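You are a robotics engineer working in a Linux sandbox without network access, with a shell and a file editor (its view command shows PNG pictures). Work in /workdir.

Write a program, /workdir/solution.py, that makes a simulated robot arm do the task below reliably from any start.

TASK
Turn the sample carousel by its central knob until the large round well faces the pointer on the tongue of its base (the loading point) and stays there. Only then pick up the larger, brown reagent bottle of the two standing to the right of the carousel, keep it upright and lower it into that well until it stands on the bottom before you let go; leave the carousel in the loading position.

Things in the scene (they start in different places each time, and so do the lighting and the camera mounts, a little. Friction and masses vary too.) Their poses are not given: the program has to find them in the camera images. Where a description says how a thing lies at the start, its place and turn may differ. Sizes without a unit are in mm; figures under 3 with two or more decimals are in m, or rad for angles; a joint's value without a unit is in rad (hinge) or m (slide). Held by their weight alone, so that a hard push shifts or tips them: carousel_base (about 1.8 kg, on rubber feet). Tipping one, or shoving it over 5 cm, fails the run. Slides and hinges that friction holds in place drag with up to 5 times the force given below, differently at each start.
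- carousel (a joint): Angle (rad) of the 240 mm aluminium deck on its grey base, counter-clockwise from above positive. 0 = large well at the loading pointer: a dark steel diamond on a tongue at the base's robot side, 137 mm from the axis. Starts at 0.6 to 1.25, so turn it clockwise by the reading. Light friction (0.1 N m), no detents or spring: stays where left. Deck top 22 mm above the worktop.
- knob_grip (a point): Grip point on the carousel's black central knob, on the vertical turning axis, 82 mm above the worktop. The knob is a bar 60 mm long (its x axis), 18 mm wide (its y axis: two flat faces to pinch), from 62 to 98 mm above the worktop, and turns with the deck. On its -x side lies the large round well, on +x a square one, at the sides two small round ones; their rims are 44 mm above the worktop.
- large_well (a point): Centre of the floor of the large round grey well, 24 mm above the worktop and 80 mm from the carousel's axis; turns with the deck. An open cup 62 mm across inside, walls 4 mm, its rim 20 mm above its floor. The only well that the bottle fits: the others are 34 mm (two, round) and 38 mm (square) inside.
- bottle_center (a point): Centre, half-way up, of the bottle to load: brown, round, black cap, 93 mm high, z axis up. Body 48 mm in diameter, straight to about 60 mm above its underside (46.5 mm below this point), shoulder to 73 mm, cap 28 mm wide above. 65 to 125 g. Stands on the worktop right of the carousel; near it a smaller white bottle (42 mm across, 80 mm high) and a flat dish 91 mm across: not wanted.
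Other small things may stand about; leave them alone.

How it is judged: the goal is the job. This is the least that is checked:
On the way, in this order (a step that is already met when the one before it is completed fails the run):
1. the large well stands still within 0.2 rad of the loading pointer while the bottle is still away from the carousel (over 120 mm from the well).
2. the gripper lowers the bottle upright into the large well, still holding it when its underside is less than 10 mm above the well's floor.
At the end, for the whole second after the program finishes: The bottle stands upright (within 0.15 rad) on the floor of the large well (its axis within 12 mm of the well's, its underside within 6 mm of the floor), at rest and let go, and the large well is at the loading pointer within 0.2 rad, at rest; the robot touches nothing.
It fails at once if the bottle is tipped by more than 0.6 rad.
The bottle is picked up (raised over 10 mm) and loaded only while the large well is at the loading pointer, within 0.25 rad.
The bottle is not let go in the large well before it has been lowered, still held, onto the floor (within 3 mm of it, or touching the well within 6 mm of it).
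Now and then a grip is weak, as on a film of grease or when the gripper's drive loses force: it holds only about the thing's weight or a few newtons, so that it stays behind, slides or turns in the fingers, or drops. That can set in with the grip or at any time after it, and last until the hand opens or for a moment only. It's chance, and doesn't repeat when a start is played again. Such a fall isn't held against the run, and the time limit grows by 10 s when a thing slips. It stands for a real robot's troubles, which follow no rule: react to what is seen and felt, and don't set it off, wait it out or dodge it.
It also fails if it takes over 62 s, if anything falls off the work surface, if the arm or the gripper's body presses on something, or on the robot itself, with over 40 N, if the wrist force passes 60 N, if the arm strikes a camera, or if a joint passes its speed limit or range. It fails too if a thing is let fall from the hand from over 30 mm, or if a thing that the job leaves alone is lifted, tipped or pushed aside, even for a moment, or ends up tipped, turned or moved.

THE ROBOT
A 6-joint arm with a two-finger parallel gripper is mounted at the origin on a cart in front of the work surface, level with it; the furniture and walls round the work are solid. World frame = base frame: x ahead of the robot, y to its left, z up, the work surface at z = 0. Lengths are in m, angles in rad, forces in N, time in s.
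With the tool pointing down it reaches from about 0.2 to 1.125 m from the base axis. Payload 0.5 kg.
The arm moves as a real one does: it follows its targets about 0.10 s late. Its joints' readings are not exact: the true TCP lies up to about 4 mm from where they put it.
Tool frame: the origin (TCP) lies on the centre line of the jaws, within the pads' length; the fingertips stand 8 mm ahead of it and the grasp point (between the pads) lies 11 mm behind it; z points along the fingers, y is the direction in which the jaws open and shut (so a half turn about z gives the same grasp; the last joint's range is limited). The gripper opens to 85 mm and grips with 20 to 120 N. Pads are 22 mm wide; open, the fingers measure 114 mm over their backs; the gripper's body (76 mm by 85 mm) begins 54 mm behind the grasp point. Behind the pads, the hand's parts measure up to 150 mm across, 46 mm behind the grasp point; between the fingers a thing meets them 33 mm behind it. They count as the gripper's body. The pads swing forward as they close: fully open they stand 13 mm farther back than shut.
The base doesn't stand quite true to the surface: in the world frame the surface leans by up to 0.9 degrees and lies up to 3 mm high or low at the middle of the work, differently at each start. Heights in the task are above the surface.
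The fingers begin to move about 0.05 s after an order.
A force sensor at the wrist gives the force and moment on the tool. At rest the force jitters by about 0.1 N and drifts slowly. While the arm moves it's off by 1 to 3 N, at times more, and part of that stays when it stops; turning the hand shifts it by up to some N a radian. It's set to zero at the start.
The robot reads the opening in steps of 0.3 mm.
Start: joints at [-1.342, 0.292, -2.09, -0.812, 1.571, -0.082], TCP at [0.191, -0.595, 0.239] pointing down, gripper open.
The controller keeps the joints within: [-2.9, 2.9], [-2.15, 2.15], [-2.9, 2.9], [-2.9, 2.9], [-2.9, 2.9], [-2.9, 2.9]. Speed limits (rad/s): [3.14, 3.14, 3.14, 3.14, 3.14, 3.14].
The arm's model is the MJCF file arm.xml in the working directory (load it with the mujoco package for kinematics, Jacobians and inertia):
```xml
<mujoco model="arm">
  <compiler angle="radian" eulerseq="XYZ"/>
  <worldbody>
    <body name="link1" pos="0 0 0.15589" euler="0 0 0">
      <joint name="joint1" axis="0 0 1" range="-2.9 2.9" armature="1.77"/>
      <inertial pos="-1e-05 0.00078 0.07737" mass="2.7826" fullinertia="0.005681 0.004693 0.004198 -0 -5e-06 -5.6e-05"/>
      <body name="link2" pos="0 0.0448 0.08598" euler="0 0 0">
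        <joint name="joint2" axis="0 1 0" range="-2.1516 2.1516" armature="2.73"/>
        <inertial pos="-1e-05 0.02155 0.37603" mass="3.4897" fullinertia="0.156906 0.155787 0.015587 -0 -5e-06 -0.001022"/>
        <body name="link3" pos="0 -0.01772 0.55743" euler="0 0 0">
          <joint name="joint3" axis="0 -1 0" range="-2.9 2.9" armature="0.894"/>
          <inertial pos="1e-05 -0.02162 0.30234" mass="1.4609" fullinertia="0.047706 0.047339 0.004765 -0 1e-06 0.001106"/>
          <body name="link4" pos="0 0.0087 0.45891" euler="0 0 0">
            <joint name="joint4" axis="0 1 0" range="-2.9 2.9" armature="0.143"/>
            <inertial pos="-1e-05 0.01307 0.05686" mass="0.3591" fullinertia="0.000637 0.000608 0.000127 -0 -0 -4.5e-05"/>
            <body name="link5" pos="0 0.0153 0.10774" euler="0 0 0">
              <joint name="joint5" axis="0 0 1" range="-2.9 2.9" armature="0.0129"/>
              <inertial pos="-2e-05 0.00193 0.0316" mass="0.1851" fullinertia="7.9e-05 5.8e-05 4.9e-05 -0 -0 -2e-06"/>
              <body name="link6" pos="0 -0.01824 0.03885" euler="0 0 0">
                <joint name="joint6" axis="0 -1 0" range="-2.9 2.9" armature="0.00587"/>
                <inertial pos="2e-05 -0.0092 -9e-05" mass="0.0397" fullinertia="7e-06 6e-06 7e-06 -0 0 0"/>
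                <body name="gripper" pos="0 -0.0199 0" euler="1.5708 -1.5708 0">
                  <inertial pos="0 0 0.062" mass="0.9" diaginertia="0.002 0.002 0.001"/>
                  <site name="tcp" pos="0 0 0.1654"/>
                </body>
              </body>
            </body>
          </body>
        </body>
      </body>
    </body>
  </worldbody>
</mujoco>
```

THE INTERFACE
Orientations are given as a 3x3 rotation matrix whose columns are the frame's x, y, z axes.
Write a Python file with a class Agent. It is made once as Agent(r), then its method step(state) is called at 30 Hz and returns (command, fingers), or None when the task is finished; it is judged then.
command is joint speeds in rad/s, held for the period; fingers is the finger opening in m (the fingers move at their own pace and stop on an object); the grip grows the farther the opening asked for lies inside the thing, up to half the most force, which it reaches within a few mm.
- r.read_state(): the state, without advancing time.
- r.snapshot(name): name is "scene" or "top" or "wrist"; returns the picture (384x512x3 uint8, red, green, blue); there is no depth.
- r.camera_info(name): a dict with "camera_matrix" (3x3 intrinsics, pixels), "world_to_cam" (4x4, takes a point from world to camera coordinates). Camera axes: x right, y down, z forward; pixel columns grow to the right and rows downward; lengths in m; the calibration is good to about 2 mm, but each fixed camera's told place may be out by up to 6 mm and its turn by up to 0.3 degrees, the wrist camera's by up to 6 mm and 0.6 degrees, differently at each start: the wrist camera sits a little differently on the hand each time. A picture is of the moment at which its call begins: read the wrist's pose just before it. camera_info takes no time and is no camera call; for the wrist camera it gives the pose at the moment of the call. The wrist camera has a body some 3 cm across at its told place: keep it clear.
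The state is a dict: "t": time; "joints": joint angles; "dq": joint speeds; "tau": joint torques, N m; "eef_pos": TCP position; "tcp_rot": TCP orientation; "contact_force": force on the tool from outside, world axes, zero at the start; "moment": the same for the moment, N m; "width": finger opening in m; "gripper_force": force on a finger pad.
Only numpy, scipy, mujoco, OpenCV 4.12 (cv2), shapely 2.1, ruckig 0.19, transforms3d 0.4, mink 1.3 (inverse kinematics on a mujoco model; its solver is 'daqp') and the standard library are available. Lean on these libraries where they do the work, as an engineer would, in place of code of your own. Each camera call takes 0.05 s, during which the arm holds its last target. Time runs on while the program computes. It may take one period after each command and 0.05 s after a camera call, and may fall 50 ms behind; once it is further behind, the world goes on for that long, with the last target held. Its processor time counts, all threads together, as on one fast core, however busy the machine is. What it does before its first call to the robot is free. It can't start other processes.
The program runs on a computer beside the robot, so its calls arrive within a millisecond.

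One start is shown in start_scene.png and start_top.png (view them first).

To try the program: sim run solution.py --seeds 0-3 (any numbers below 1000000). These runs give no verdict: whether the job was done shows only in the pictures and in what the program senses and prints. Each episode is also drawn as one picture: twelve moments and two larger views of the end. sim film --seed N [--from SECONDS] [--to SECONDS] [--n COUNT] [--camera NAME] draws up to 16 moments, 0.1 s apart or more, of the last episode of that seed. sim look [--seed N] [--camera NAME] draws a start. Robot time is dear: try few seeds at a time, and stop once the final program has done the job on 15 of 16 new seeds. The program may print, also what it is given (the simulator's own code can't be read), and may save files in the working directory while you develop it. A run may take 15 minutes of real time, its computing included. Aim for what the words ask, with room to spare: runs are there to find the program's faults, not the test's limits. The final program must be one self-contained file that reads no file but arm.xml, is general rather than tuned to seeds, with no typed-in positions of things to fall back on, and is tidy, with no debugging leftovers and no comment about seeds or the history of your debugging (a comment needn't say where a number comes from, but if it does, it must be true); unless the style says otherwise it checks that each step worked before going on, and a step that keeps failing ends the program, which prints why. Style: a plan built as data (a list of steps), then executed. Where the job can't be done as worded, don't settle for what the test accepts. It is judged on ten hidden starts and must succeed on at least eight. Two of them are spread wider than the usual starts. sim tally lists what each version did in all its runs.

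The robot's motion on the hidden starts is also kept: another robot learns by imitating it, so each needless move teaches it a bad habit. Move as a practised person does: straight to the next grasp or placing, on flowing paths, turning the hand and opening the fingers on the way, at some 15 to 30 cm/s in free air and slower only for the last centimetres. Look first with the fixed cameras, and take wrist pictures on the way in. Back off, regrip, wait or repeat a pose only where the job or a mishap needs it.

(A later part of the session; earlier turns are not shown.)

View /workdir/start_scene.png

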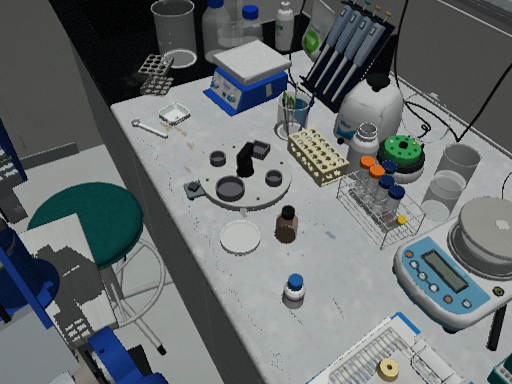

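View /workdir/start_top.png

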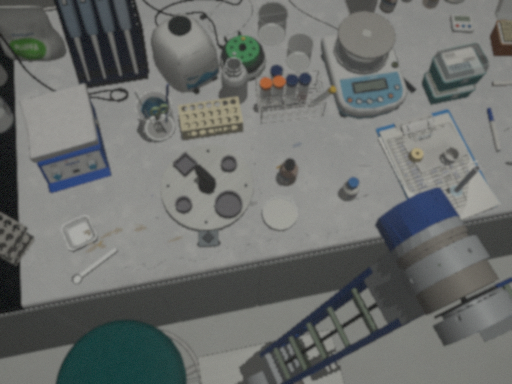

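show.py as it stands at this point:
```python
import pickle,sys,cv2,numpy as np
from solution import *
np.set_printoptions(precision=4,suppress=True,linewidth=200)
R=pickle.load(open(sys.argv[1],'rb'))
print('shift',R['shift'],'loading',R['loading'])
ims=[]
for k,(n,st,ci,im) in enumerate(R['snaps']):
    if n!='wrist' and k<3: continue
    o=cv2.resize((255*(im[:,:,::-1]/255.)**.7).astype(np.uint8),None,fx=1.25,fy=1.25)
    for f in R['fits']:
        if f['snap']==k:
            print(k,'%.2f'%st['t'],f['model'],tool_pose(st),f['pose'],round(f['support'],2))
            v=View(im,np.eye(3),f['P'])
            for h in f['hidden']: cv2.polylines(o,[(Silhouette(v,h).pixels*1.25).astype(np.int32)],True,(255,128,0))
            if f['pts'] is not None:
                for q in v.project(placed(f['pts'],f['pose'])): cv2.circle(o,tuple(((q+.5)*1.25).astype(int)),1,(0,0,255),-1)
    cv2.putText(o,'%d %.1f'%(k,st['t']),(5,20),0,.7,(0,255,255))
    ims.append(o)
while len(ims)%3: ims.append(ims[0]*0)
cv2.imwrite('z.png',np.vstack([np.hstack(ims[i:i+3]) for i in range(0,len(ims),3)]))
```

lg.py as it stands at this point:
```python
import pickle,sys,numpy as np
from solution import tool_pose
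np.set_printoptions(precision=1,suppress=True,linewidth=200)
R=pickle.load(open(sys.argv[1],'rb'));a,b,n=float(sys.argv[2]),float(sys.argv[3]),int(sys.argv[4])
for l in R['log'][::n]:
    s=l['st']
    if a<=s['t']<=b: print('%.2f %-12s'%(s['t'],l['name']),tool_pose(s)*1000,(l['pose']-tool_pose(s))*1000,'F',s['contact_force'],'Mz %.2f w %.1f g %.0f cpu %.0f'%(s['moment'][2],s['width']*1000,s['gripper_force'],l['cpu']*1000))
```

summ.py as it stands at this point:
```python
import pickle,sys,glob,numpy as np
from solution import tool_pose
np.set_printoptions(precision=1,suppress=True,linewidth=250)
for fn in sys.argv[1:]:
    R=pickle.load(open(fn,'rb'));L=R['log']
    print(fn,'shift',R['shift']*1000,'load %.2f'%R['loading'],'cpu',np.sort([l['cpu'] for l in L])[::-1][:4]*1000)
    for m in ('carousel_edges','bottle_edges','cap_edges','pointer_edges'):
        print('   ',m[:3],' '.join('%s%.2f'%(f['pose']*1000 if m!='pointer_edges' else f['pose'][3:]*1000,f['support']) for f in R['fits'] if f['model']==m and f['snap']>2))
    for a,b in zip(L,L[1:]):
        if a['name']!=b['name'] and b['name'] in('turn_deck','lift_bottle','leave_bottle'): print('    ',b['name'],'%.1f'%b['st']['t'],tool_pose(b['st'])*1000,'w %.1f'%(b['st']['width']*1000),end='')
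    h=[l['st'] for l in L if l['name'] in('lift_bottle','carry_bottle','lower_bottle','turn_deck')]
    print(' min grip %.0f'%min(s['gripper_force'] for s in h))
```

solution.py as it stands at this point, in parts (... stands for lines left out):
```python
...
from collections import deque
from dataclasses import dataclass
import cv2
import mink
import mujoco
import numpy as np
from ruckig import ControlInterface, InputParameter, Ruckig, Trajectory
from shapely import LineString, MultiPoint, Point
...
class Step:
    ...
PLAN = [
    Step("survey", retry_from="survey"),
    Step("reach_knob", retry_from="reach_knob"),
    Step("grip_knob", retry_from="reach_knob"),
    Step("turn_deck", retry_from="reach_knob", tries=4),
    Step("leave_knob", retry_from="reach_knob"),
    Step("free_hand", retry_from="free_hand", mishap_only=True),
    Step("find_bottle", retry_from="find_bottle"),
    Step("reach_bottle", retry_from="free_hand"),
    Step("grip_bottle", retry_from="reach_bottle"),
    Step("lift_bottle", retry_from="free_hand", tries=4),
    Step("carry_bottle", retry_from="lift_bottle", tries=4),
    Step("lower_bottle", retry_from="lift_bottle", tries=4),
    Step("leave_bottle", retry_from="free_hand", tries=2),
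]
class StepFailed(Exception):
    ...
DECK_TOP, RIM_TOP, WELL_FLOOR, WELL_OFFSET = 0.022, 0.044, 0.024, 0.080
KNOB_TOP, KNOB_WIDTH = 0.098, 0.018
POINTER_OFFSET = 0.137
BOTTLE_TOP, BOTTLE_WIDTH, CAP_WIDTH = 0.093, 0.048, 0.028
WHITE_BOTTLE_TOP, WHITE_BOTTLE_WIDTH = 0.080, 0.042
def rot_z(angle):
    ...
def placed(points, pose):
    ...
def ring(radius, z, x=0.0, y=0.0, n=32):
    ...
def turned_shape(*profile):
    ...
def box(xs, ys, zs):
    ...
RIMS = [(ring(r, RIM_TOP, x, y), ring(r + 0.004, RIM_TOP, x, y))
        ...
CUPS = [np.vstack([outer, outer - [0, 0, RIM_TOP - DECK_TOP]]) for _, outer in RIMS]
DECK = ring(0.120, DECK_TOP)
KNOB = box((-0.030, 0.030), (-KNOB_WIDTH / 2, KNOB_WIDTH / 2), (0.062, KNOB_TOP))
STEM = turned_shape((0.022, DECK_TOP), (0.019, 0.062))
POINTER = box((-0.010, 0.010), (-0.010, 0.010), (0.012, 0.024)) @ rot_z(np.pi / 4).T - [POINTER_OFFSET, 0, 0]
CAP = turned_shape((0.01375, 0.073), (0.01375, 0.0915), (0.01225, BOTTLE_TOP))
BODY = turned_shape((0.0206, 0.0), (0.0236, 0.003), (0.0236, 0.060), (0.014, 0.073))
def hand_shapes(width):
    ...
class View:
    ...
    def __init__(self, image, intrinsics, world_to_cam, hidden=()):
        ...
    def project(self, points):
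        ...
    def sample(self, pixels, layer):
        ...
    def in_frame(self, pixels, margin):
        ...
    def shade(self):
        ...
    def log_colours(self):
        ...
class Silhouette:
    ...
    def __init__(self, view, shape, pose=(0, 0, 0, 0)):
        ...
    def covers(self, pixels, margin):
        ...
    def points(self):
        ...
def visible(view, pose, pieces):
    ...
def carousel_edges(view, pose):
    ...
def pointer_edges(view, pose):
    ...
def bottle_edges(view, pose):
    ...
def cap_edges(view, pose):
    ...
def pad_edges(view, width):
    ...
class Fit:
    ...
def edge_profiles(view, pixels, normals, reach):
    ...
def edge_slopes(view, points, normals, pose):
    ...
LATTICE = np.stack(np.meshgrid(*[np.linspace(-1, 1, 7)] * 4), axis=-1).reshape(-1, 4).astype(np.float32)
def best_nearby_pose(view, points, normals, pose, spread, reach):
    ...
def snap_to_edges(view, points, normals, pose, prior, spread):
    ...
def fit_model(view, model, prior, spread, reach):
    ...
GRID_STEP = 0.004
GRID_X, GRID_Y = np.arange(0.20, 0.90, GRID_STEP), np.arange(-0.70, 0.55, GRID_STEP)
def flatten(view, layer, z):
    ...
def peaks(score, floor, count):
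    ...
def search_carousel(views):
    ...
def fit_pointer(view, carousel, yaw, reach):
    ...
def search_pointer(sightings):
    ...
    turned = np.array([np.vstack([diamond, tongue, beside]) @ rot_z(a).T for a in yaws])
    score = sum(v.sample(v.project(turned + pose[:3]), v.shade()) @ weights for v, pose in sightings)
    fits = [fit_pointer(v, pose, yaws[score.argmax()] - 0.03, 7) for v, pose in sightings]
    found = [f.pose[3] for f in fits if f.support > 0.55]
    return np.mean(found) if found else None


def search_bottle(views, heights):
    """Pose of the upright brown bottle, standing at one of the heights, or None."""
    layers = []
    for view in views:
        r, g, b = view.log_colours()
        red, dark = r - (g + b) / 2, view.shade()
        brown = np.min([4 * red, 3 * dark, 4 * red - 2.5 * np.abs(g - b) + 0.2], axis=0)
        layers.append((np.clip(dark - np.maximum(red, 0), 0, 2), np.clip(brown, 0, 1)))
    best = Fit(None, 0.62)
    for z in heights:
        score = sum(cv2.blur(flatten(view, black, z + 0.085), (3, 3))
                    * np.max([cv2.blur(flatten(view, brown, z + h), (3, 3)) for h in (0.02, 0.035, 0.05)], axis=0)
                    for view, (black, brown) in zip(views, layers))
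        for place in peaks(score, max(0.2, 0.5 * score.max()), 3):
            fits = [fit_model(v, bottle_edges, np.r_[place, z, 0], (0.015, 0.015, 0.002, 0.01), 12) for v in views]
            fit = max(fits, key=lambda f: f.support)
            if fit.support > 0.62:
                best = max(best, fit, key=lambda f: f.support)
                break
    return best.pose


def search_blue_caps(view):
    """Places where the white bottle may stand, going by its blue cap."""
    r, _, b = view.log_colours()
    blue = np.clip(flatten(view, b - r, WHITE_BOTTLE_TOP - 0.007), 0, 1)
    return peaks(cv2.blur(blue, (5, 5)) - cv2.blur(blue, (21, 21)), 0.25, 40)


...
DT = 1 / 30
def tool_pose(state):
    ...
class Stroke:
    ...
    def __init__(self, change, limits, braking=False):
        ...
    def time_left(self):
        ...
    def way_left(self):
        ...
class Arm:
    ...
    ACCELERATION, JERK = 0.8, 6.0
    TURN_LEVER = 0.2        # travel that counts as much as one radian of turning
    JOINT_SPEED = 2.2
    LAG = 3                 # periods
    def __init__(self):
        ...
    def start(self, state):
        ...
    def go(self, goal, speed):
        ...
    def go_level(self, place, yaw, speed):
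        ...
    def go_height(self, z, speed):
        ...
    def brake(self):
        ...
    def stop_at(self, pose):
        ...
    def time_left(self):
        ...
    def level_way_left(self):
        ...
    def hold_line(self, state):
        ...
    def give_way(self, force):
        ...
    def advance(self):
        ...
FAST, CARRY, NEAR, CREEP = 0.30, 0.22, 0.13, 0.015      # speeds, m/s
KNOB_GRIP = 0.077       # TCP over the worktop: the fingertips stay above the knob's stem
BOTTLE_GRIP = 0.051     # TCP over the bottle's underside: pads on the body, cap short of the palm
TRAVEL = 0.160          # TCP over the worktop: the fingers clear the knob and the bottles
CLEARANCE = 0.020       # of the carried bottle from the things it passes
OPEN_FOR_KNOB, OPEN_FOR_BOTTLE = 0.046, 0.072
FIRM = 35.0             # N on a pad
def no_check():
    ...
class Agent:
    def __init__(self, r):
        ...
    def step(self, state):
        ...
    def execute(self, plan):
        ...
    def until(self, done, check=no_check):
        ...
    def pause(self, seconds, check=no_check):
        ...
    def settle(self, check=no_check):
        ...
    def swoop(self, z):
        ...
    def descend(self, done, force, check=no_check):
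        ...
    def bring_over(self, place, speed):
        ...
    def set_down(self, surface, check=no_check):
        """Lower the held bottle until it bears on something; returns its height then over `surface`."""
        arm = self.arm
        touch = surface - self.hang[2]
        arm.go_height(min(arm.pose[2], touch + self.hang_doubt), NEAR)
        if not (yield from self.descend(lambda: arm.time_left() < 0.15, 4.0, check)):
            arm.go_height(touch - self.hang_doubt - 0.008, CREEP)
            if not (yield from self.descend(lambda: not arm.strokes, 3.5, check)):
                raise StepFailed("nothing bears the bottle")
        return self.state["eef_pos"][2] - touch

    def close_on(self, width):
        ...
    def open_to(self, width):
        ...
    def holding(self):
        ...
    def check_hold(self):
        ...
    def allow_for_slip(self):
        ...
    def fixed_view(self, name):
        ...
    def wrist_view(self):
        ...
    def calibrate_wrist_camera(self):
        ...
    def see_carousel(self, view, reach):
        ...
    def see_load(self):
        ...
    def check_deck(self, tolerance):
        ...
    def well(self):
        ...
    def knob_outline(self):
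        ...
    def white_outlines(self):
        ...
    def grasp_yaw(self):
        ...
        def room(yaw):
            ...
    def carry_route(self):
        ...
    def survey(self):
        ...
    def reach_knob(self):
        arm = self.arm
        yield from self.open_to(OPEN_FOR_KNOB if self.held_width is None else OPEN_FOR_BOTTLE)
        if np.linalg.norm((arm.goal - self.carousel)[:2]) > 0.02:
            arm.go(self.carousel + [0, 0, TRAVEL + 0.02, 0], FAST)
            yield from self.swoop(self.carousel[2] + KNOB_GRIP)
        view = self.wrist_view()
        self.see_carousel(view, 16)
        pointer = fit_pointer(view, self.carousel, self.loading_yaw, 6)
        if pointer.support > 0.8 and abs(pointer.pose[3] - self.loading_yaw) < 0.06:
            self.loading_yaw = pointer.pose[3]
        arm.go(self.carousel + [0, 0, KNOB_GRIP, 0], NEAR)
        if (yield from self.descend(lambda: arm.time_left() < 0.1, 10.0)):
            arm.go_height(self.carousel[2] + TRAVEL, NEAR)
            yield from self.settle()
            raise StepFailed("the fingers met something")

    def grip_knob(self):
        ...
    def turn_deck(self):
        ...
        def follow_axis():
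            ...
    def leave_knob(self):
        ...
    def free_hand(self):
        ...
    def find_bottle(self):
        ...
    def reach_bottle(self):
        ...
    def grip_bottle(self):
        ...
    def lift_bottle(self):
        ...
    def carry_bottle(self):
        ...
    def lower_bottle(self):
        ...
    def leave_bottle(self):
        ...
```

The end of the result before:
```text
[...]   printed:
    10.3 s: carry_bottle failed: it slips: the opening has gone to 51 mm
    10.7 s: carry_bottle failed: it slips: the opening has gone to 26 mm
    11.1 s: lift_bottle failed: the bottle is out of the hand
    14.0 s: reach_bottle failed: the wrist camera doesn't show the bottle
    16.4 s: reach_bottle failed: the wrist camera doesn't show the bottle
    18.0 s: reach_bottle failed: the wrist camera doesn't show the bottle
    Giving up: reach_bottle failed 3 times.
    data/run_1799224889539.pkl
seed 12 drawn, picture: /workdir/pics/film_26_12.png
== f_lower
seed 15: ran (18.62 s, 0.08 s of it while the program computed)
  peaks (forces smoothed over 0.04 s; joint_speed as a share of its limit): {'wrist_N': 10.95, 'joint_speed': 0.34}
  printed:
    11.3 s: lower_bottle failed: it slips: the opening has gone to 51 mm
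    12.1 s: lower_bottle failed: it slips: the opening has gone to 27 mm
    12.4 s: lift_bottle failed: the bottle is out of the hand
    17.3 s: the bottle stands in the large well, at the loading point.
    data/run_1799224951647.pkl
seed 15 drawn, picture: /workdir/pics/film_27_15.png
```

```bash
cd /workdir; python show.py data/run_1799224889539.pkl; python lg.py data/run_1799224889539.pkl 10 12 2 | cut -c1-130
```

View /workdir/z.png

```text
shift [ 0.0031 -0.0006 -0.0044] loading -0.20550004477646472
0 0.00 <lambda> [ 0.191  -0.5943  0.2382 -1.26  ] [ 0.0031 -0.0006 -0.0044  0.    ] 1.0
3 3.24 carousel_edges [0.5203 0.092  0.1786 0.5939] [ 0.5185  0.0965 -0.0025  0.6026] 0.96
3 3.24 pointer_edges [0.5203 0.092  0.1786 0.5939] [ 0.5185  0.0965 -0.0025 -0.2055] 0.0
4 6.12 carousel_edges [ 0.5127  0.0973  0.0927 -0.2063] [ 0.5193  0.0967 -0.0021 -0.2025] 0.92
5 7.88 bottle_edges [ 0.6043 -0.2384  0.1432 -0.2054] [ 0.5995 -0.2366  0.0004 -0.0001] 0.94
8 12.22 bottle_edges [ 0.5185 -0.0984  0.1688 -0.205 ] [ 0.844  -0.108  -0.0021  0.    ] 0.0
8 12.22 bottle_edges [ 0.5185 -0.0984  0.1688 -0.205 ] [ 0.8585 -0.0994 -0.0018 -0.    ] 0.63
8 12.22 bottle_edges [ 0.5185 -0.0984  0.1688 -0.205 ] [ 0.8604 -0.1105 -0.0019 -0.    ] 0.45
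8 12.22 bottle_edges [ 0.5185 -0.0984  0.1688 -0.205 ] [ 0.82   -0.124   0.0219  0.    ] 0.0
8 12.22 bottle_edges [ 0.5185 -0.0984  0.1688 -0.205 ] [ 0.836  -0.1162  0.0222 -0.    ] 0.61
8 12.22 bottle_edges [ 0.5185 -0.0984  0.1688 -0.205 ] [ 0.8432 -0.1087  0.0221 -0.    ] 0.45
8 12.22 bottle_edges [ 0.5185 -0.0984  0.1688 -0.205 ] [ 0.5231 -0.034   0.022   0.    ] 0.26
8 12.22 bottle_edges [ 0.5185 -0.0984  0.1688 -0.205 ] [ 0.5355 -0.0189  0.0221  0.    ] 0.26
8 12.22 bottle_edges [ 0.5185 -0.0984  0.1688 -0.205 ] [ 0.543  -0.0491  0.0219 -0.    ] 0.07
8 12.22 bottle_edges [ 0.5185 -0.0984  0.1688 -0.205 ] [ 0.764  -0.236   0.0219  0.    ] 0.0
8 12.22 bottle_edges [ 0.5185 -0.0984  0.1688 -0.205 ] [ 0.7806 -0.2289  0.0222 -0.    ] 0.57
8 12.22 bottle_edges [ 0.5185 -0.0984  0.1688 -0.205 ] [ 0.7739 -0.2373  0.022   0.    ] 0.6
9 14.04 bottle_edges [ 0.8616 -0.1     0.1485 -0.2055] [ 0.8837 -0.0956 -0.0039  0.    ] 0.19
12 15.36 bottle_edges [ 0.8591 -0.0995  0.17   -0.206 ] [ 0.8346 -0.1021 -0.0021 -0.    ] 0.26
12 15.36 bottle_edges [ 0.8591 -0.0995  0.17   -0.206 ] [ 0.859  -0.0993 -0.0018 -0.    ] 0.63
12 15.36 bottle_edges [ 0.8591 -0.0995  0.17   -0.206 ] [ 0.8608 -0.1089 -0.0019  0.    ] 0.43
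12 15.36 bottle_edges [ 0.8591 -0.0995  0.17   -0.206 ] [ 0.8137 -0.1278  0.0219  0.    ] 0.35
12 15.36 bottle_edges [ 0.8591 -0.0995  0.17   -0.206 ] [ 0.8364 -0.1173  0.0222 -0.    ] 0.52
12 15.36 bottle_edges [ 0.8591 -0.0995  0.17   -0.206 ] [ 0.8347 -0.134   0.0221 -0.    ] 0.26
12 15.36 bottle_edges [ 0.8591 -0.0995  0.17   -0.206 ] [ 0.7465 -0.235   0.022   0.    ] 0.64
12 15.36 bottle_edges [ 0.8591 -0.0995  0.17   -0.206 ] [ 0.7808 -0.2291  0.0222 -0.    ] 0.68
12 15.36 bottle_edges [ 0.8591 -0.0995  0.17   -0.206 ] [ 0.7743 -0.2377  0.0219  0.    ] 0.64
13 16.38 bottle_edges [ 0.7883 -0.2216  0.1673  0.5695] [ 0.7669 -0.2315  0.0429 -0.    ] 0.45
16 17.56 bottle_edges [ 0.7796 -0.2317  0.1682  0.609 ] [ 0.8382 -0.0953 -0.002   0.    ] 0.24
16 17.56 bottle_edges [ 0.7796 -0.2317  0.1682  0.609 ] [ 0.8575 -0.109  -0.0019  0.    ] 0.41
16 17.56 bottle_edges [ 0.7796 -0.2317  0.1682  0.609 ] [ 0.8605 -0.1102 -0.0019  0.    ] 0.43
16 17.56 bottle_edges [ 0.7796 -0.2317  0.1682  0.609 ] [ 0.8304 -0.0658 -0.0021  0.    ] 0.11
16 17.56 bottle_edges [ 0.7796 -0.2317  0.1682  0.609 ] [ 0.859  -0.0618 -0.0019  0.    ] 0.49
16 17.56 bottle_edges [ 0.7796 -0.2317  0.1682  0.609 ] [ 0.8519 -0.0545 -0.0021  0.    ] 0.4
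16 17.56 bottle_edges [ 0.7796 -0.2317  0.1682  0.609 ] [ 0.7443 -0.2366 -0.0017  0.    ] 0.42
16 17.56 bottle_edges [ 0.7796 -0.2317  0.1682  0.609 ] [ 0.7717 -0.2324 -0.0018 -0.    ] 0.47
16 17.56 bottle_edges [ 0.7796 -0.2317  0.1682  0.609 ] [ 0.7874 -0.2432 -0.0018  0.    ] 0.52
16 17.56 bottle_edges [ 0.7796 -0.2317  0.1682  0.609 ] [ 0.7611 -0.2367  0.022  -0.    ] 0.44
16 17.56 bottle_edges [ 0.7796 -0.2317  0.1682  0.609 ] [ 0.7807 -0.2283  0.0221  0.    ] 0.68
16 17.56 bottle_edges [ 0.7796 -0.2317  0.1682  0.609 ] [ 0.7744 -0.2373  0.0219  0.    ] 0.52
17 17.97 bottle_edges [ 0.7812 -0.2323  0.1693  0.5963] [ 0.7512 -0.2335  0.0161 -0.    ] 0.48
10.06 carry_bottle [ 569.4 -187.2  152.2 -209. ] [-14.1  25.7   0.2   3.5] F [ 1.2 -1.9 -0.5] Mz -0.06 w 45.0 g 62 cpu 0
10.12 carry_bottle [ 562.  -174.4  152.2 -208.6] [-14.1  25.5   0.2   3.1] F [ 1.4 -1.  -1.1] Mz -0.05 w 45.0 g 62 cpu 0
10.19 carry_bottle [ 554.6 -161.6  152.3 -208.5] [-14.2  25.4   0.1   3. ] F [ 0.9 -1.6 -0.5] Mz -0.05 w 45.0 g 62 cpu 1
10.26 carry_bottle [ 547.3 -148.9  152.3 -208.5] [-14.2  25.3   0.1   3. ] F [ 0.9 -1.  -0.7] Mz -0.05 w 46.4 g 17 cpu 1
10.32 settle       [ 540.1 -136.3  152.5 -208.3] [-14.   24.5  -0.1   2.8] F [ 1.7 -1.4 -0.1] Mz -0.04 w 52.0 g 0 cpu 2
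10.39 settle       [ 532.8 -123.7  152.7 -208.2] [-11.7  20.3  -0.3   2.7] F [ 0.5 -0.5  0.3] Mz -0.05 w 52.0 g 0 cpu 0
10.46 settle       [ 526.2 -112.5  152.7 -207.5] [-7.5 13.2 -0.3  2. ] F [ 0.4 -0.1  0.2] Mz -0.05 w 52.0 g 0 cpu 0
10.53 settle       [ 521.5 -104.4  152.8 -206.3] [-3.1  5.7 -0.4  0.8] F [-0.1 -0.4  0.2] Mz -0.05 w 50.7 g 0 cpu 1
10.59 settle       [ 519.4 -100.3  153.  -205.4] [-1.   1.6 -0.6 -0.1] F [ 0.6 -0.3 -0.1] Mz -0.05 w 41.3 g 0 cpu 0
10.66 carry_bottle [ 519.2  -99.2  153.3 -205.3] [-0.8  0.5 -0.9 -0.2] F [ 0.7 -0.8  0.3] Mz -0.04 w 31.4 g 0 cpu 7
10.72 settle       [ 519.4  -99.2  153.4 -205.6] [-1.   0.6 -1.1  0.1] F [ 0.6 -1.4 -0.1] Mz -0.05 w 21.2 g 0 cpu 0
10.79 settle       [ 519.4  -99.2  153.5 -205.8] [-1.1  0.6 -1.2  0.3] F [ 0.6 -1.4 -0. ] Mz -0.04 w 11.3 g 0 cpu 0
10.86 settle       [ 519.5  -99.2  153.5 -205.9] [-1.2  0.7 -1.3  0.4] F [ 0.8 -1.1  0.3] Mz -0.04 w 1.3 g 0 cpu 0
10.93 settle       [ 519.6  -99.3  153.6 -206. ] [-1.3  0.7 -1.3  0.5] F [ 0.6 -1.2  0.3] Mz -0.04 w 0.0 g 0 cpu 0
10.99 settle       [ 519.6  -99.3  153.6 -206. ] [-1.3  0.7 -1.4  0.5] F [ 0.6 -1.4  0.3] Mz -0.04 w 0.0 g 0 cpu 0
11.06 settle       [ 519.6  -99.3  153.6 -205.9] [-1.3  0.7 -1.4  0.4] F [ 0.6 -1.4  0.1] Mz -0.04 w 0.0 g 0 cpu 0
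11.12 settle       [ 519.6  -99.3  153.6 -205.9] [-1.3  0.7 -1.4  0.4] F [ 0.6 -1.5  0. ] Mz -0.03 w 0.0 g 0 cpu 0
11.19 settle       [ 519.6  -99.3  153.6 -206. ] [-1.3  0.7 -1.4  0.5] F [ 0.7 -1.4  0.1] Mz -0.05 w 0.0 g 0 cpu 1
11.26 settle       [ 519.2  -99.1  153.4 -206. ] [-0.9  0.6 -1.2  0.5] F [ 0.6 -1.4  0.1] Mz -0.06 w 0.0 g 0 cpu 1
11.32 settle       [ 519.   -99.1  153.3 -206. ] [-0.7  0.5 -1.   0.5] F [ 0.5 -1.3  0.1] Mz -0.05 w 0.0 g 0 cpu 0
11.39 settle       [ 519.   -99.1  153.2 -205.9] [-0.7  0.5 -1.   0.4] F [ 0.3 -1.3  0.2] Mz -0.04 w 0.0 g 0 cpu 2
11.46 free_hand    [ 519.   -99.1  153.2 -206. ] [-0.7  0.5 -1.   0.5] F [ 0.4 -1.2  0.2] Mz -0.05 w 0.0 g 0 cpu 0
11.53 free_hand    [ 519.   -99.1  153.2 -206. ] [-0.7  0.5 -1.   0.5] F [ 0.5 -1.2  0.1] Mz -0.05 w 5.9 g 0 cpu 1
11.59 free_hand    [ 519.   -99.1  153.3 -206. ] [-0.7  0.5 -0.7  0.5] F [ 0.6 -1.4  0.3] Mz -0.04 w 15.8 g 0 cpu 2
11.66 free_hand    [ 519.   -99.1  153.2 -206. ] [-0.7  0.5  1.3  0.5] F [ 0.5 -1.2  0.2] Mz -0.05 w 25.7 g 0 cpu 1
11.72 free_hand    [ 519.   -99.1  153.4 -206. ] [-0.7  0.5  5.3  0.5] F [ 0.1 -1.1 -0.3] Mz -0.03 w 35.6 g 0 cpu 1
11.79 free_hand    [ 518.3  -98.7  155.  -205.7] [0.  0.1 8.4 0.2] F [ 0.5 -0.8 -0.3] Mz -0.05 w 45.8 g 0 cpu 0
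11.86 free_hand    [ 516.4  -98.   157.7 -205.3] [ 1.9 -0.6  9.  -0.2] F [ 0.6 -1.  -0.7] Mz -0.06 w 55.5 g 0 cpu 0
11.93 free_hand    [ 515.7  -97.6  161.9 -205. ] [ 2.5 -0.9  5.9 -0.5] F [ 0.6 -0.7  0. ] Mz -0.04 w 65.4 g 0 cpu 0
11.99 free_hand    [ 516.8  -97.9  166.  -205. ] [ 1.5 -0.7  1.8 -0.5] F [ 1.1 -1.3  0.6] Mz -0.05 w 71.8 g 0 cpu 0
```

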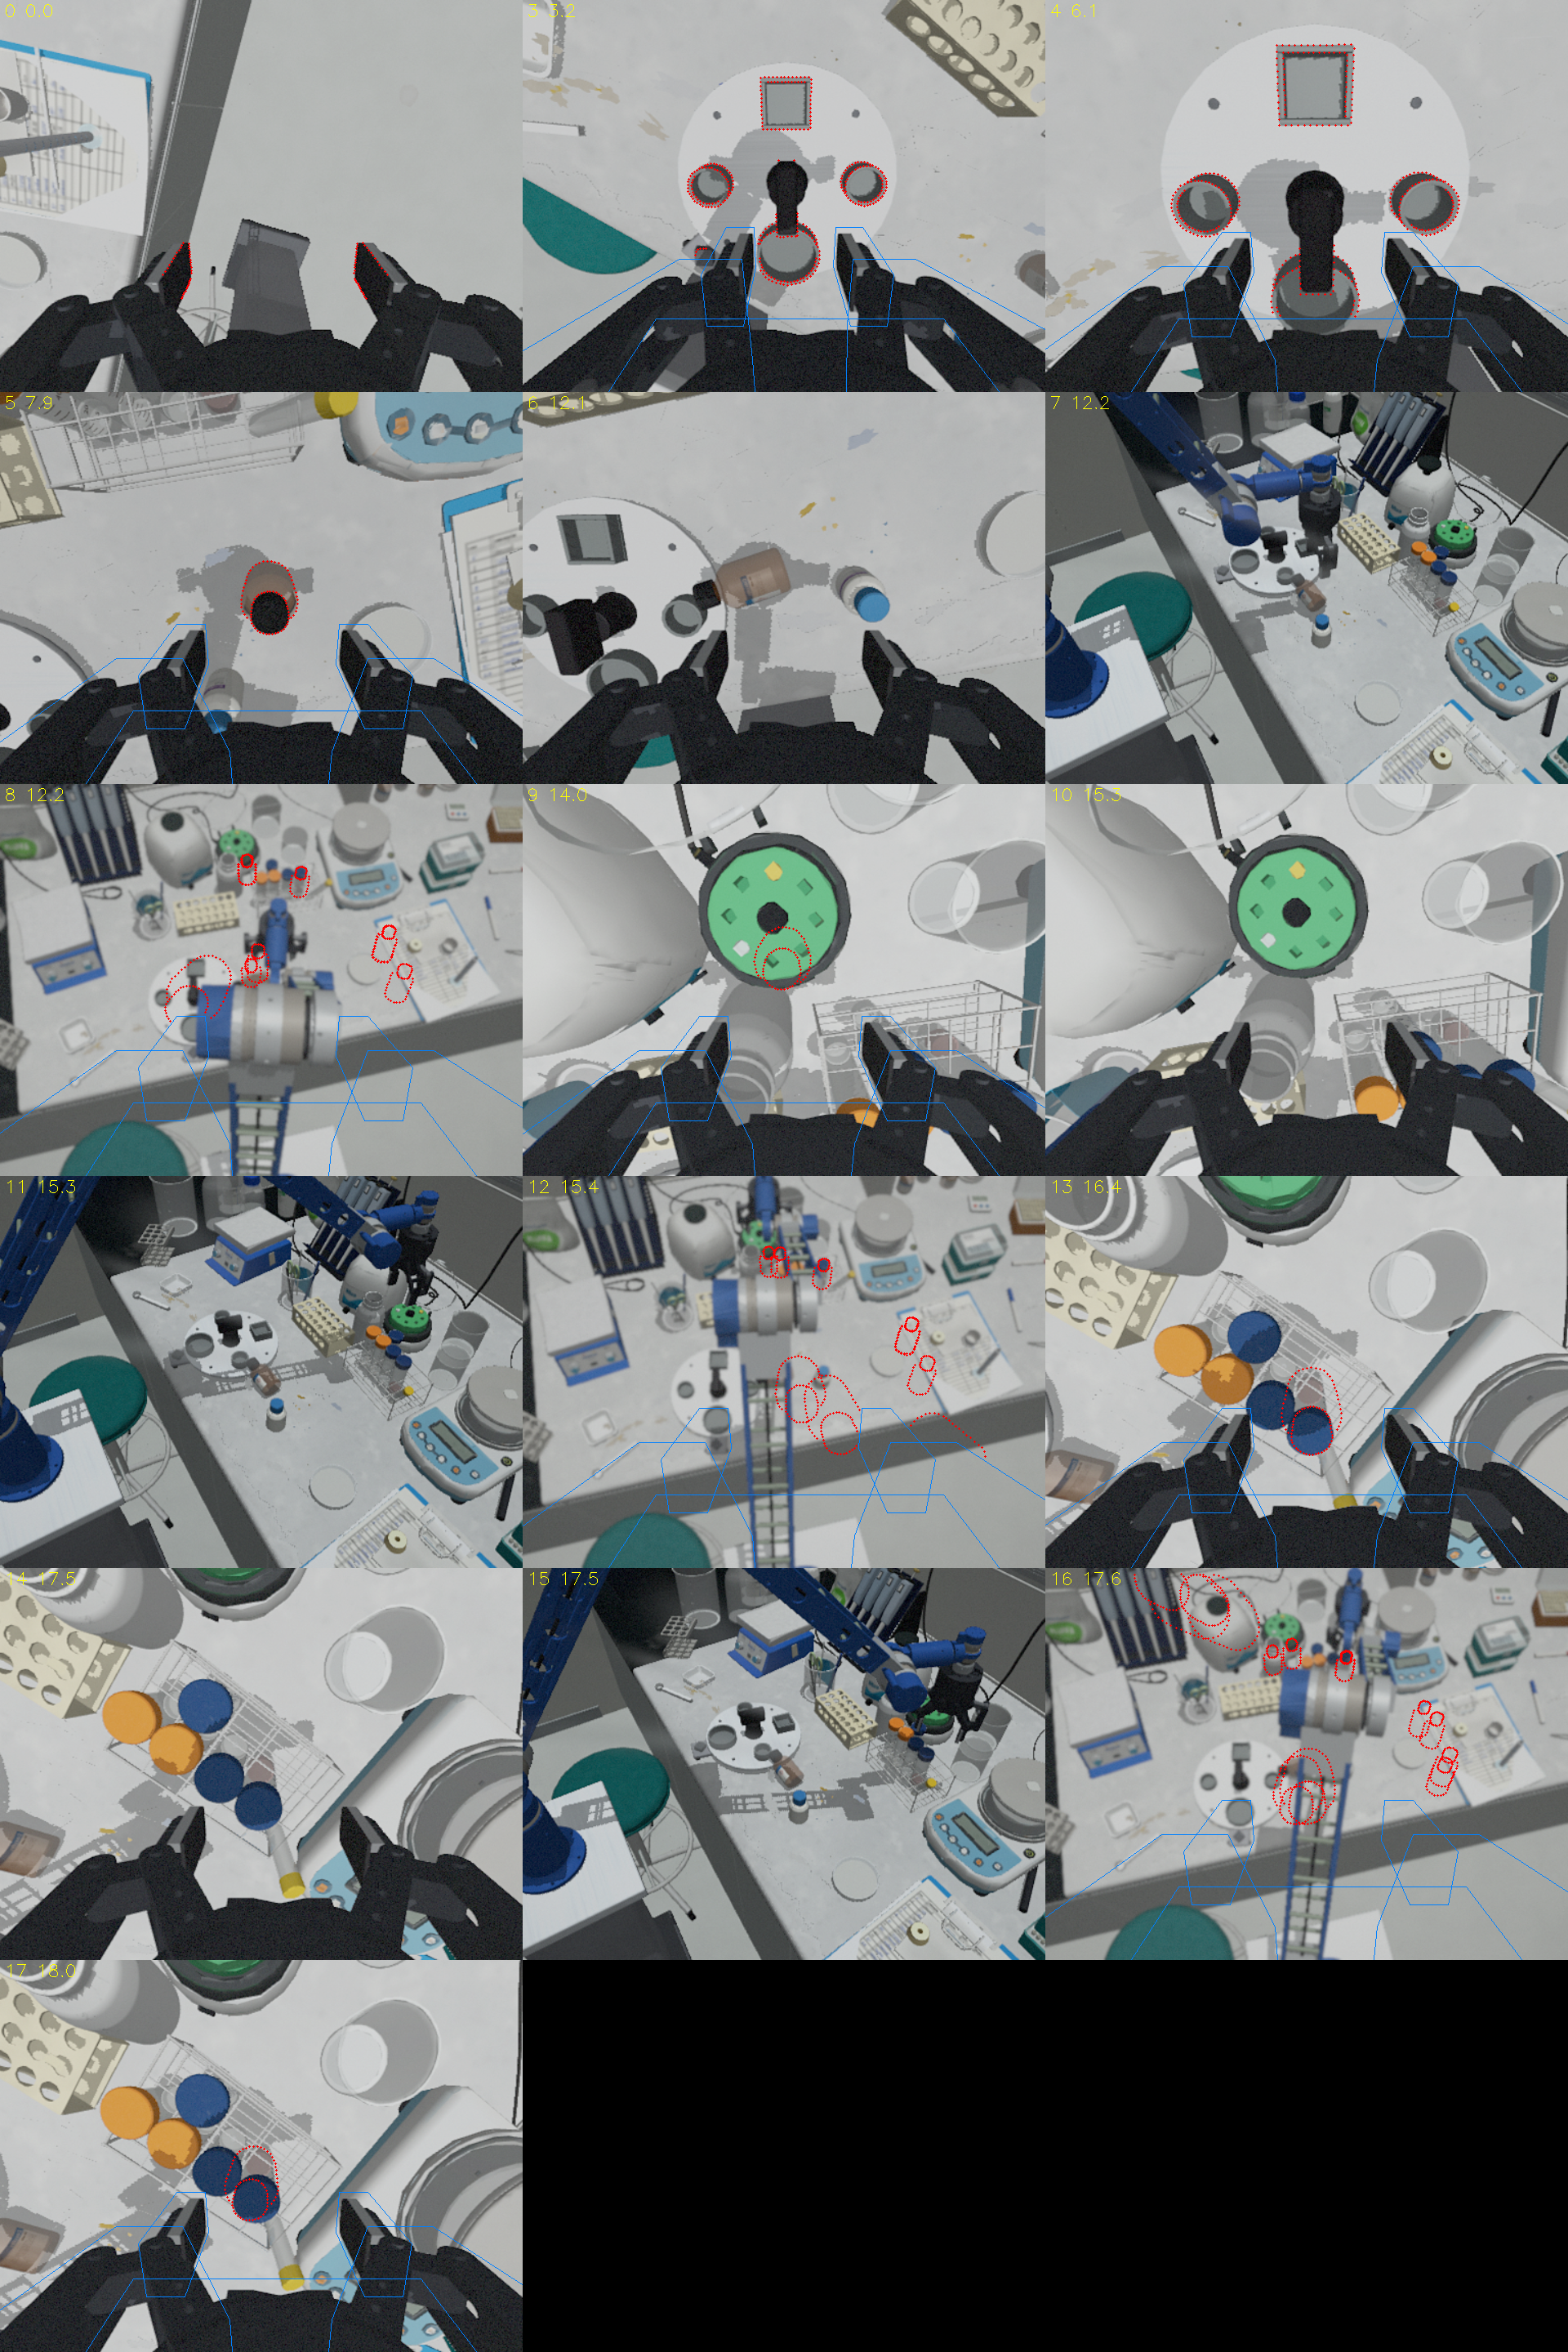

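```bash
cd /workdir; cat > bs.py <<'E'
import pickle,glob,time,sys
from solution import *
np.set_printoptions(precision=2,suppress=True,linewidth=200)
D=[pickle.load(open(f,'rb')) for f in sorted(glob.glob('data/cap_*.pkl'))]
for f in sorted(glob.glob('old/run_*.pkl'))[-4:]:
    sn=pickle.load(open(f,'rb'))['snaps'][:3];D.append({n:(im,ci) for n,st,ci,im in sn})
for f in sorted(glob.glob('data/run_*.pkl')):
    sn=pickle.load(open(f,'rb'))['snaps']
    for k in range(3,len(sn)):
        if sn[k][0]=='top': D.append({n:(im,ci) for n,st,ci,im in sn[k-2:k+1]}|{'re':1})
for d in D:
    S=[]
    for n in ('scene','top')+(('wrist',) if 're' in d else ()):
        view=View(d[n][0],d[n][1]['camera_matrix'],d[n][1]['world_to_cam'])
        r,g,b=view.log_colours();red,dark=r-(g+b)/2,view.shade()
        brown=np.clip(np.min([4*red,3*dark,4*red-3.5*np.abs(g-b)+.2],axis=0),0,1)
        black=np.clip(dark-2*np.abs(cv2.blur(r-b,(3,3))),0,2)
        S.append(cv2.blur(flatten(view,black,.085),(3,3))*np.max([cv2.blur(flatten(view,brown,h),(3,3)) for h in (.02,.035,.05)],axis=0))
    print(' | '.join(str(np.array([[*p,*[s[round((p[0]-.2)/.004),round((p[1]+.7)/.004)] for s in S]] for p in peaks(sum(S),0,3)][k])) for k in range(3)))
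E
OPENBLAS_NUM_THREADS=1 python bs.py
```

```text
[ 0.55 -0.13  0.69  0.97] | [ 0.84 -0.1   1.03  0.  ] | [0.52 0.12 0.02 0.25]
[ 0.47 -0.04  1.68  0.81] | [ 0.84 -0.11  1.29  0.02] | [ 0.45 -0.09  0.37  0.  ]
[ 0.41 -0.36  1.72  0.88] | [ 0.84 -0.11  1.2   0.  ] | [ 0.82 -0.17  0.    0.2 ]
[ 0.58 -0.24  1.51  1.  ] | [ 0.84 -0.1   1.23  0.  ] | [ 0.54 -0.28  0.39  0.  ]
[ 0.52 -0.22  1.91  1.18] | [ 0.84 -0.11  1.35  0.06] | [ 0.49 -0.25  0.42  0.  ]
[ 0.62 -0.21  1.01  0.94] | [ 0.84 -0.11  1.12  0.04] | [ 0.59 -0.24  0.31  0.  ]
[ 0.57 -0.22  0.9   0.45] | [ 0.84 -0.11  1.06  0.01] | [ 0.78 -0.22  0.2   0.01]
[ 0.57 -0.34  1.01  1.14] | [ 0.84 -0.11  1.01  0.08] | [ 0.76 -0.24  0.05  0.16]
[ 0.47 -0.22  1.05  1.15] | [ 0.84 -0.11  0.72  0.01] | [ 0.44 -0.26  0.41  0.  ]
[ 0.62 -0.04  1.24  0.87] | [ 0.84 -0.1   1.44  0.  ] | [0.5  0.13 0.17 0.25]
[ 0.46 -0.18  0.8   0.57] | [ 0.85 -0.1   1.05  0.01] | [ 0.88 -0.07  0.32  0.  ]
[ 0.51 -0.19  1.22  0.87] | [ 0.83 -0.11  1.31  0.  ] | [0.5  0.02 0.13 0.12]
[ 0.62 -0.16  1.62  0.53] | [ 0.84 -0.11  1.3   0.  ] | [ 0.58 -0.2   0.48  0.  ]
[ 0.6  -0.24  1.52  0.83] | [ 0.84 -0.11  1.46  0.01] | [ 0.78 -0.23  0.37  0.04]
[ 0.5  -0.31  0.8   0.97] | [ 0.84 -0.1   0.89  0.01] | [ 0.82 -0.16  0.    0.19]
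[ 0.5  -0.19  1.68  0.46] | [ 0.83 -0.12  1.36  0.03] | [ 0.77 -0.23  0.19  0.11]
[ 0.62 -0.16  1.77  0.    0.73] | [ 0.84 -0.11  1.16  0.    0.  ] | [ 0.58 -0.2   0.39  0.    0.  ]
[ 0.84 -0.11  1.45  0.01  0.  ] | [ 0.54 -0.03  0.    0.    1.1 ] | [ 0.56 -0.07  0.5   0.    0.02]
[ 0.84 -0.11  1.36  0.01  0.  ] | [ 0.51 -0.05  0.57  0.    0.  ] | [ 0.78 -0.23  0.36  0.    0.  ]
[ 0.84 -0.11  1.1   0.01  0.  ] | [ 0.87 -0.11  0.59  0.01  0.  ] | [ 0.51 -0.05  0.53  0.    0.  ]
[0.46 0.11 1.98 0.   0.74] | [0.5  0.16 1.61 0.   0.03] | [ 0.83 -0.12  1.41  0.    0.  ]
```

```bash
cd /workdir; python - <<'E'
s=open('solution.py').read()
def rep(a,b):
    global s
    assert s.count(a)==1,a
    s=s.replace(a,b)
def between(a,b,new):
    global s
    i=s.index(a);j=s.index(b,i);s=s[:i]+new+s[j:]
between("def search_bottle","def search_blue_caps",'''def search_bottle(views, heights):
    """Pose of the upright bottle at one of the heights, or None: a black cap on a brown body in two views."""
    layers = []
    for view in views:
        r, g, b = view.log_colours()
        red, dark = r - (g + b) / 2, view.shade()
        black = dark - 2 * np.abs(cv2.blur(r - b, (3, 3)))
        brown = np.min([4 * red, 3 * dark, 4 * red - 3.5 * np.abs(g - b) + 0.2], axis=0)
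        layers.append((np.clip(black, 0, 2), np.clip(brown, 0, 1)))
    fits = []
    for z in heights:
        scores = np.sort([cv2.blur(flatten(view, black, z + 0.085), (3, 3))
                          * np.max([cv2.blur(flatten(view, brown, z + h), (3, 3)) for h in (0.02, 0.035, 0.05)], axis=0)
                          for view, (black, brown) in zip(views, layers)], axis=0)
        for place in peaks(np.minimum(scores[-2] * 2, scores[-1]), 0.3, 2):
            fits += [fit_model(v, bottle_edges, np.r_[place, z, 0], (0.015, 0.015, 0.002, 0.01), 12) for v in views]
    best = max(fits, key=lambda f: f.support, default=None)
    return best.pose if best and best.support > 0.6 else None


''')
rep('''        arm = self.arm
        if not self.holding():
            raise''','''        arm, end = self.arm, self.state["t"] + 0.4
        yield from self.until(lambda: self.state["gripper_force"] > 5 or not self.holding() or self.state["t"] > end)
        if not self.holding():
            raise''')
open('solution.py','w').write(s)
E
cat > bs2.py <<'E'
exec(open('bs.py').read().split('for d in D:')[0])
for d in D:
    V=[View(d[n][0],d[n][1]['camera_matrix'],d[n][1]['world_to_cam']) for n in ('scene','top')+(('wrist',) if 're' in d else ())]
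    b=search_bottle(V,[0,.024] if 're' in d else [0]);print(b if b is None else b*1000)
E
OPENBLAS_NUM_THREADS=1 python bs2.py; mv data/run_* old/; cat solution.py devtail.py > dev.py; sim run dev.py --seeds 100-107 | grep -v drawn; python summ.py data/run_* | grep -E 'data|grip|bot |cap '
```

```text
[ 547.25 -127.89    0.09   -0.01]
[475.04 -40.96  -0.04  -0.02]
[ 406.08 -361.11   -0.11    0.03]
[ 578.47 -238.73   -0.04    0.01]
[ 519.7  -215.37   -0.      0.01]
[ 625.25 -209.62   -0.02    0.01]
[ 569.39 -212.7     0.08    0.02]
[ 577.87 -334.27    0.11    0.01]
[ 466.33 -218.11   -0.06   -0.  ]
[620.12 -34.32  -0.05  -0.02]
[ 465.51 -178.13    0.13    0.01]
[ 510.94 -194.36   -0.07    0.  ]
[ 620.61 -155.23   -0.04    0.  ]
[ 603.52 -239.15    0.02   -0.02]
[ 496.72 -313.13    0.02   -0.02]
[ 498.78 -191.88   -0.09    0.03]
[ 620.76 -156.59    0.05    0.  ]
None
None
None
[456.1  102.99  24.2   -0.05]
seed 100: ran (14.91 s, 0.14 s of it while the program computed)
  peaks (forces smoothed over 0.04 s; joint_speed as a share of its limit): {'wrist_N': 13.4, 'joint_speed': 0.34}
  printed:
    13.6 s: the bottle stands in the large well, at the loading point.
    data/run_1799225044919.pkl
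seed 101: ran (19.62 s, 0.25 s of it while the program computed)
  peaks (forces smoothed over 0.04 s; joint_speed as a share of its limit): {'wrist_N': 13.29, 'joint_speed': 0.33}
  printed:
    9.3 s: lift_bottle failed: it slips: the opening has gone to 39 mm
    18.2 s: the bottle stands in the large well, at the loading point.
    data/run_1799225072445.pkl
seed 102: ran (16.07 s, 0.17 s of it while the program computed)
  peaks (forces smoothed over 0.04 s; joint_speed as a share of its limit): {'wrist_N': 18.89, 'joint_speed': 0.34}
  printed:
    14.7 s: the bottle stands in the large well, at the loading point.
    data/run_1799225040266.pkl
seed 103: ran (13.32 s, 0.08 s of it while the program computed)
  peaks (forces smoothed over 0.04 s; joint_speed as a share of its limit): {'wrist_N': 17.22, 'joint_speed': 0.33}
  printed:
    12.0 s: the bottle stands in the large well, at the loading point.
    data/run_1799225036703.pkl
seed 104: ran (15.15 s, 0.05 s of it while the program computed)
  peaks (forces smoothed over 0.04 s; joint_speed as a share of its limit): {'wrist_N': 8.47, 'joint_speed': 0.34}
  printed:
    13.8 s: the bottle stands in the large well, at the loading point.
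    data/run_1799225063940.pkl
seed 105: ran (14.01 s, 0.07 s of it while the program computed)
  peaks (forces smoothed over 0.04 s; joint_speed as a share of its limit): {'wrist_N': 14.15, 'joint_speed': 0.34}
  printed:
    12.7 s: the bottle stands in the large well, at the loading point.
    data/run_1799225072642.pkl
seed 106: ran (15.91 s, 0.16 s of it while the program computed)
  peaks (forces smoothed over 0.04 s; joint_speed as a share of its limit): {'wrist_N': 13.59, 'joint_speed': 0.33}
  printed:
    14.6 s: the bottle stands in the large well, at the loading point.
    data/run_1799225081465.pkl
seed 107: ran (14.67 s, 0.14 s of it while the program computed)
  peaks (forces smoothed over 0.04 s; joint_speed as a share of its limit): {'wrist_N': 7.98, 'joint_speed': 0.34}
  printed:
    13.3 s: the bottle stands in the large well, at the loading point.
    data/run_1799225096536.pkl
8 run
data/run_1799225036703.pkl shift [-1.3  2.4 -0.4] load 0.26 cpu [357.3  60.3  60.   59.9]
    bot [ 535.8 -208.5   -4.5   -0. ]0.95
    cap [449.  -28.8  62.2  -0.1]0.97 [446.4 -24.1  19.1  -0. ]1.00
     turn_deck 4.0 [ 523.1   -4.3   73.6 1412.6] w 17.2     lift_bottle 8.5 [ 536.8 -208.2   47.5  255.7] w 45.0     leave_bottle 11.0 [445.9 -24.   71.9 257.4] w 45.0 min grip 60
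data/run_1799225040266.pkl shift [ 3.3 -1.   4.6] load -0.14 cpu [463.8  75.5  63.5  60.1]
    bot [ 468.1 -325.7   -5.5   -0. ]0.97
    cap [488.7 164.9  67.6  -0.1]0.97 [490.  168.6  22.1  -0. ]0.96
     turn_deck 4.7 [568.6 157.5  74.8 912.6] w 17.2     lift_bottle 10.0 [ 469.2 -325.6   46.6 -139.2] w 45.0     leave_bottle 13.7 [ 490.3  168.6   75.4 -138.8] w 45.0 min grip 60
data/run_1799225044919.pkl shift [-2.6 -0.9 -1.4] load -0.32 cpu [410.9  63.2  59.   57.3]
    bot [ 603.9 -267.3   -5.7    0.1]0.99
    cap [457.3  45.3 107.9   0. ]1.00 [460.5  52.2  21.6   0. ]0.98
     turn_deck 4.2 [535.9  27.2  74.  914.4] w 17.2     lift_bottle 9.0 [ 604.8 -267.7   46.3 -320.4] w 45.3     leave_bottle 12.6 [ 460.4   51.9   72.  -321.8] w 45.3 min grip 60
data/run_1799225063940.pkl shift [-1.7 -1.8 -2.1] load -0.25 cpu [198.   66.5  57.1  55.9]
    bot [ 548.6 -248.2   -4.8    0. ]0.95
    cap [437.8 122.  105.2  -0. ]0.86 [442.1 127.5  23.5  -0. ]1.00
     turn_deck 4.3 [518.5 107.9  76.7 588.8] w 17.2     lift_bottle 9.0 [ 549.9 -247.8   47.2 -251.5] w 45.0     leave_bottle 12.8 [ 441.8  127.2   75.5 -250.1] w 45.0 min grip 60
data/run_1799225072445.pkl shift [-1.2  0.3 -2.7] load 0.08 cpu [613.  194.8  65.7  58.3]
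    bot [ 394.8 -213.1   -3.9   -0. ]0.94 [ 398.  -212.4   -4.5    0. ]0.95 [ 401.6 -210.2   -4.7    0. ]0.96 [ 441.  -194.1   -4.5   -0. ]0.38 [ 438.  -184.6   -4.7    0. ]0.16 [ 444.1 -181.7   -4.6   -0. ]0.38 [ 442.7 -192.    -4.6    0. ]0.48 [ 401.8 -211.6   19.     0. ]0.45 [ 394.1 -222.9   19.2   -0. ]0.90 [ 404.8 -232.4   19.4    0. ]0.14 [ 398.4 -212.6   -4.2    0. ]0.94
    cap [470.2  72.5  64.1  -0.1]1.00 [472.2  80.1  17.8  -0. ]0.98
     turn_deck 4.4 [550.9  85.8  73.1 867. ] w 17.2     lift_bottle 8.9 [ 395.6 -213.7   49.4   84.2] w 44.8     lift_bottle 14.3 [ 398.8 -212.9   49.6   86.5] w 44.8     leave_bottle 17.2 [473.   79.1  73.2  84.1] w 44.5 min grip 1
data/run_1799225072642.pkl shift [ 2.4  5.1 -1.5] load 0.01 cpu [248.   65.2  56.8  54.6]
    bot [ 531.9 -182.4   -2.3    0.1]0.96
    cap [443.3  95.4  70.8  -0.1]1.00 [440.8 100.7  24.2  -0. ]1.00
     turn_deck 4.4 [520.5 100.2  78.1 877.7] w 17.2     lift_bottle 8.8 [ 532.7 -182.5   49.9    7.7] w 45.3     leave_bottle 11.7 [440.  100.5  74.8   6.4] w 45.3 min grip 59
data/run_1799225081465.pkl shift [ 1.6  0.5 -2.4] load -0.03 cpu [447.  178.7  64.3  60.1]
    bot [ 396. -324.    0.    0.]0.00 [ 396.4 -324.4    0.    -0. ]0.98 [ 391.8 -326.8   -0.     0. ]0.81 [ 384. -328.   24.    0.]0.00 [ 389.7 -334.1   23.9    0. ]0.92 [ 384.2 -320.4   23.9    0. ]0.67 [ 394.3 -321.7   -3.8   -0. ]0.97
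    cap [502.3  51.7  99.    0.1]1.00 [506.3  57.2  23.5   0. ]0.96
     turn_deck 4.4 [ 584.8   54.2   77.2 1202.5] w 17.2     lift_bottle 9.8 [ 395.  -322.3   49.   -28.4] w 44.5     leave_bottle 13.6 [507.2  57.2  82.2 -29.4] w 43.7 min grip 8
data/run_1799225096536.pkl shift [1.1 1.4 1.8] load 0.17 cpu [515.9  92.   62.7  61.1]
    bot [ 589.7 -226.8   -3.6   -0. ]0.94
    cap [441.1 109.1  53.8   0.1]1.00 [438.7 112.8  20.4   0. ]0.98
     turn_deck 4.4 [ 515.9  125.6   75.1 1093.3] w 17.2     lift_bottle 9.2 [ 590.7 -226.5   48.1  171.8] w 45.0     leave_bottle 12.4 [436.6 112.3  83.8 172.1] w 42.9 min grip 1
```

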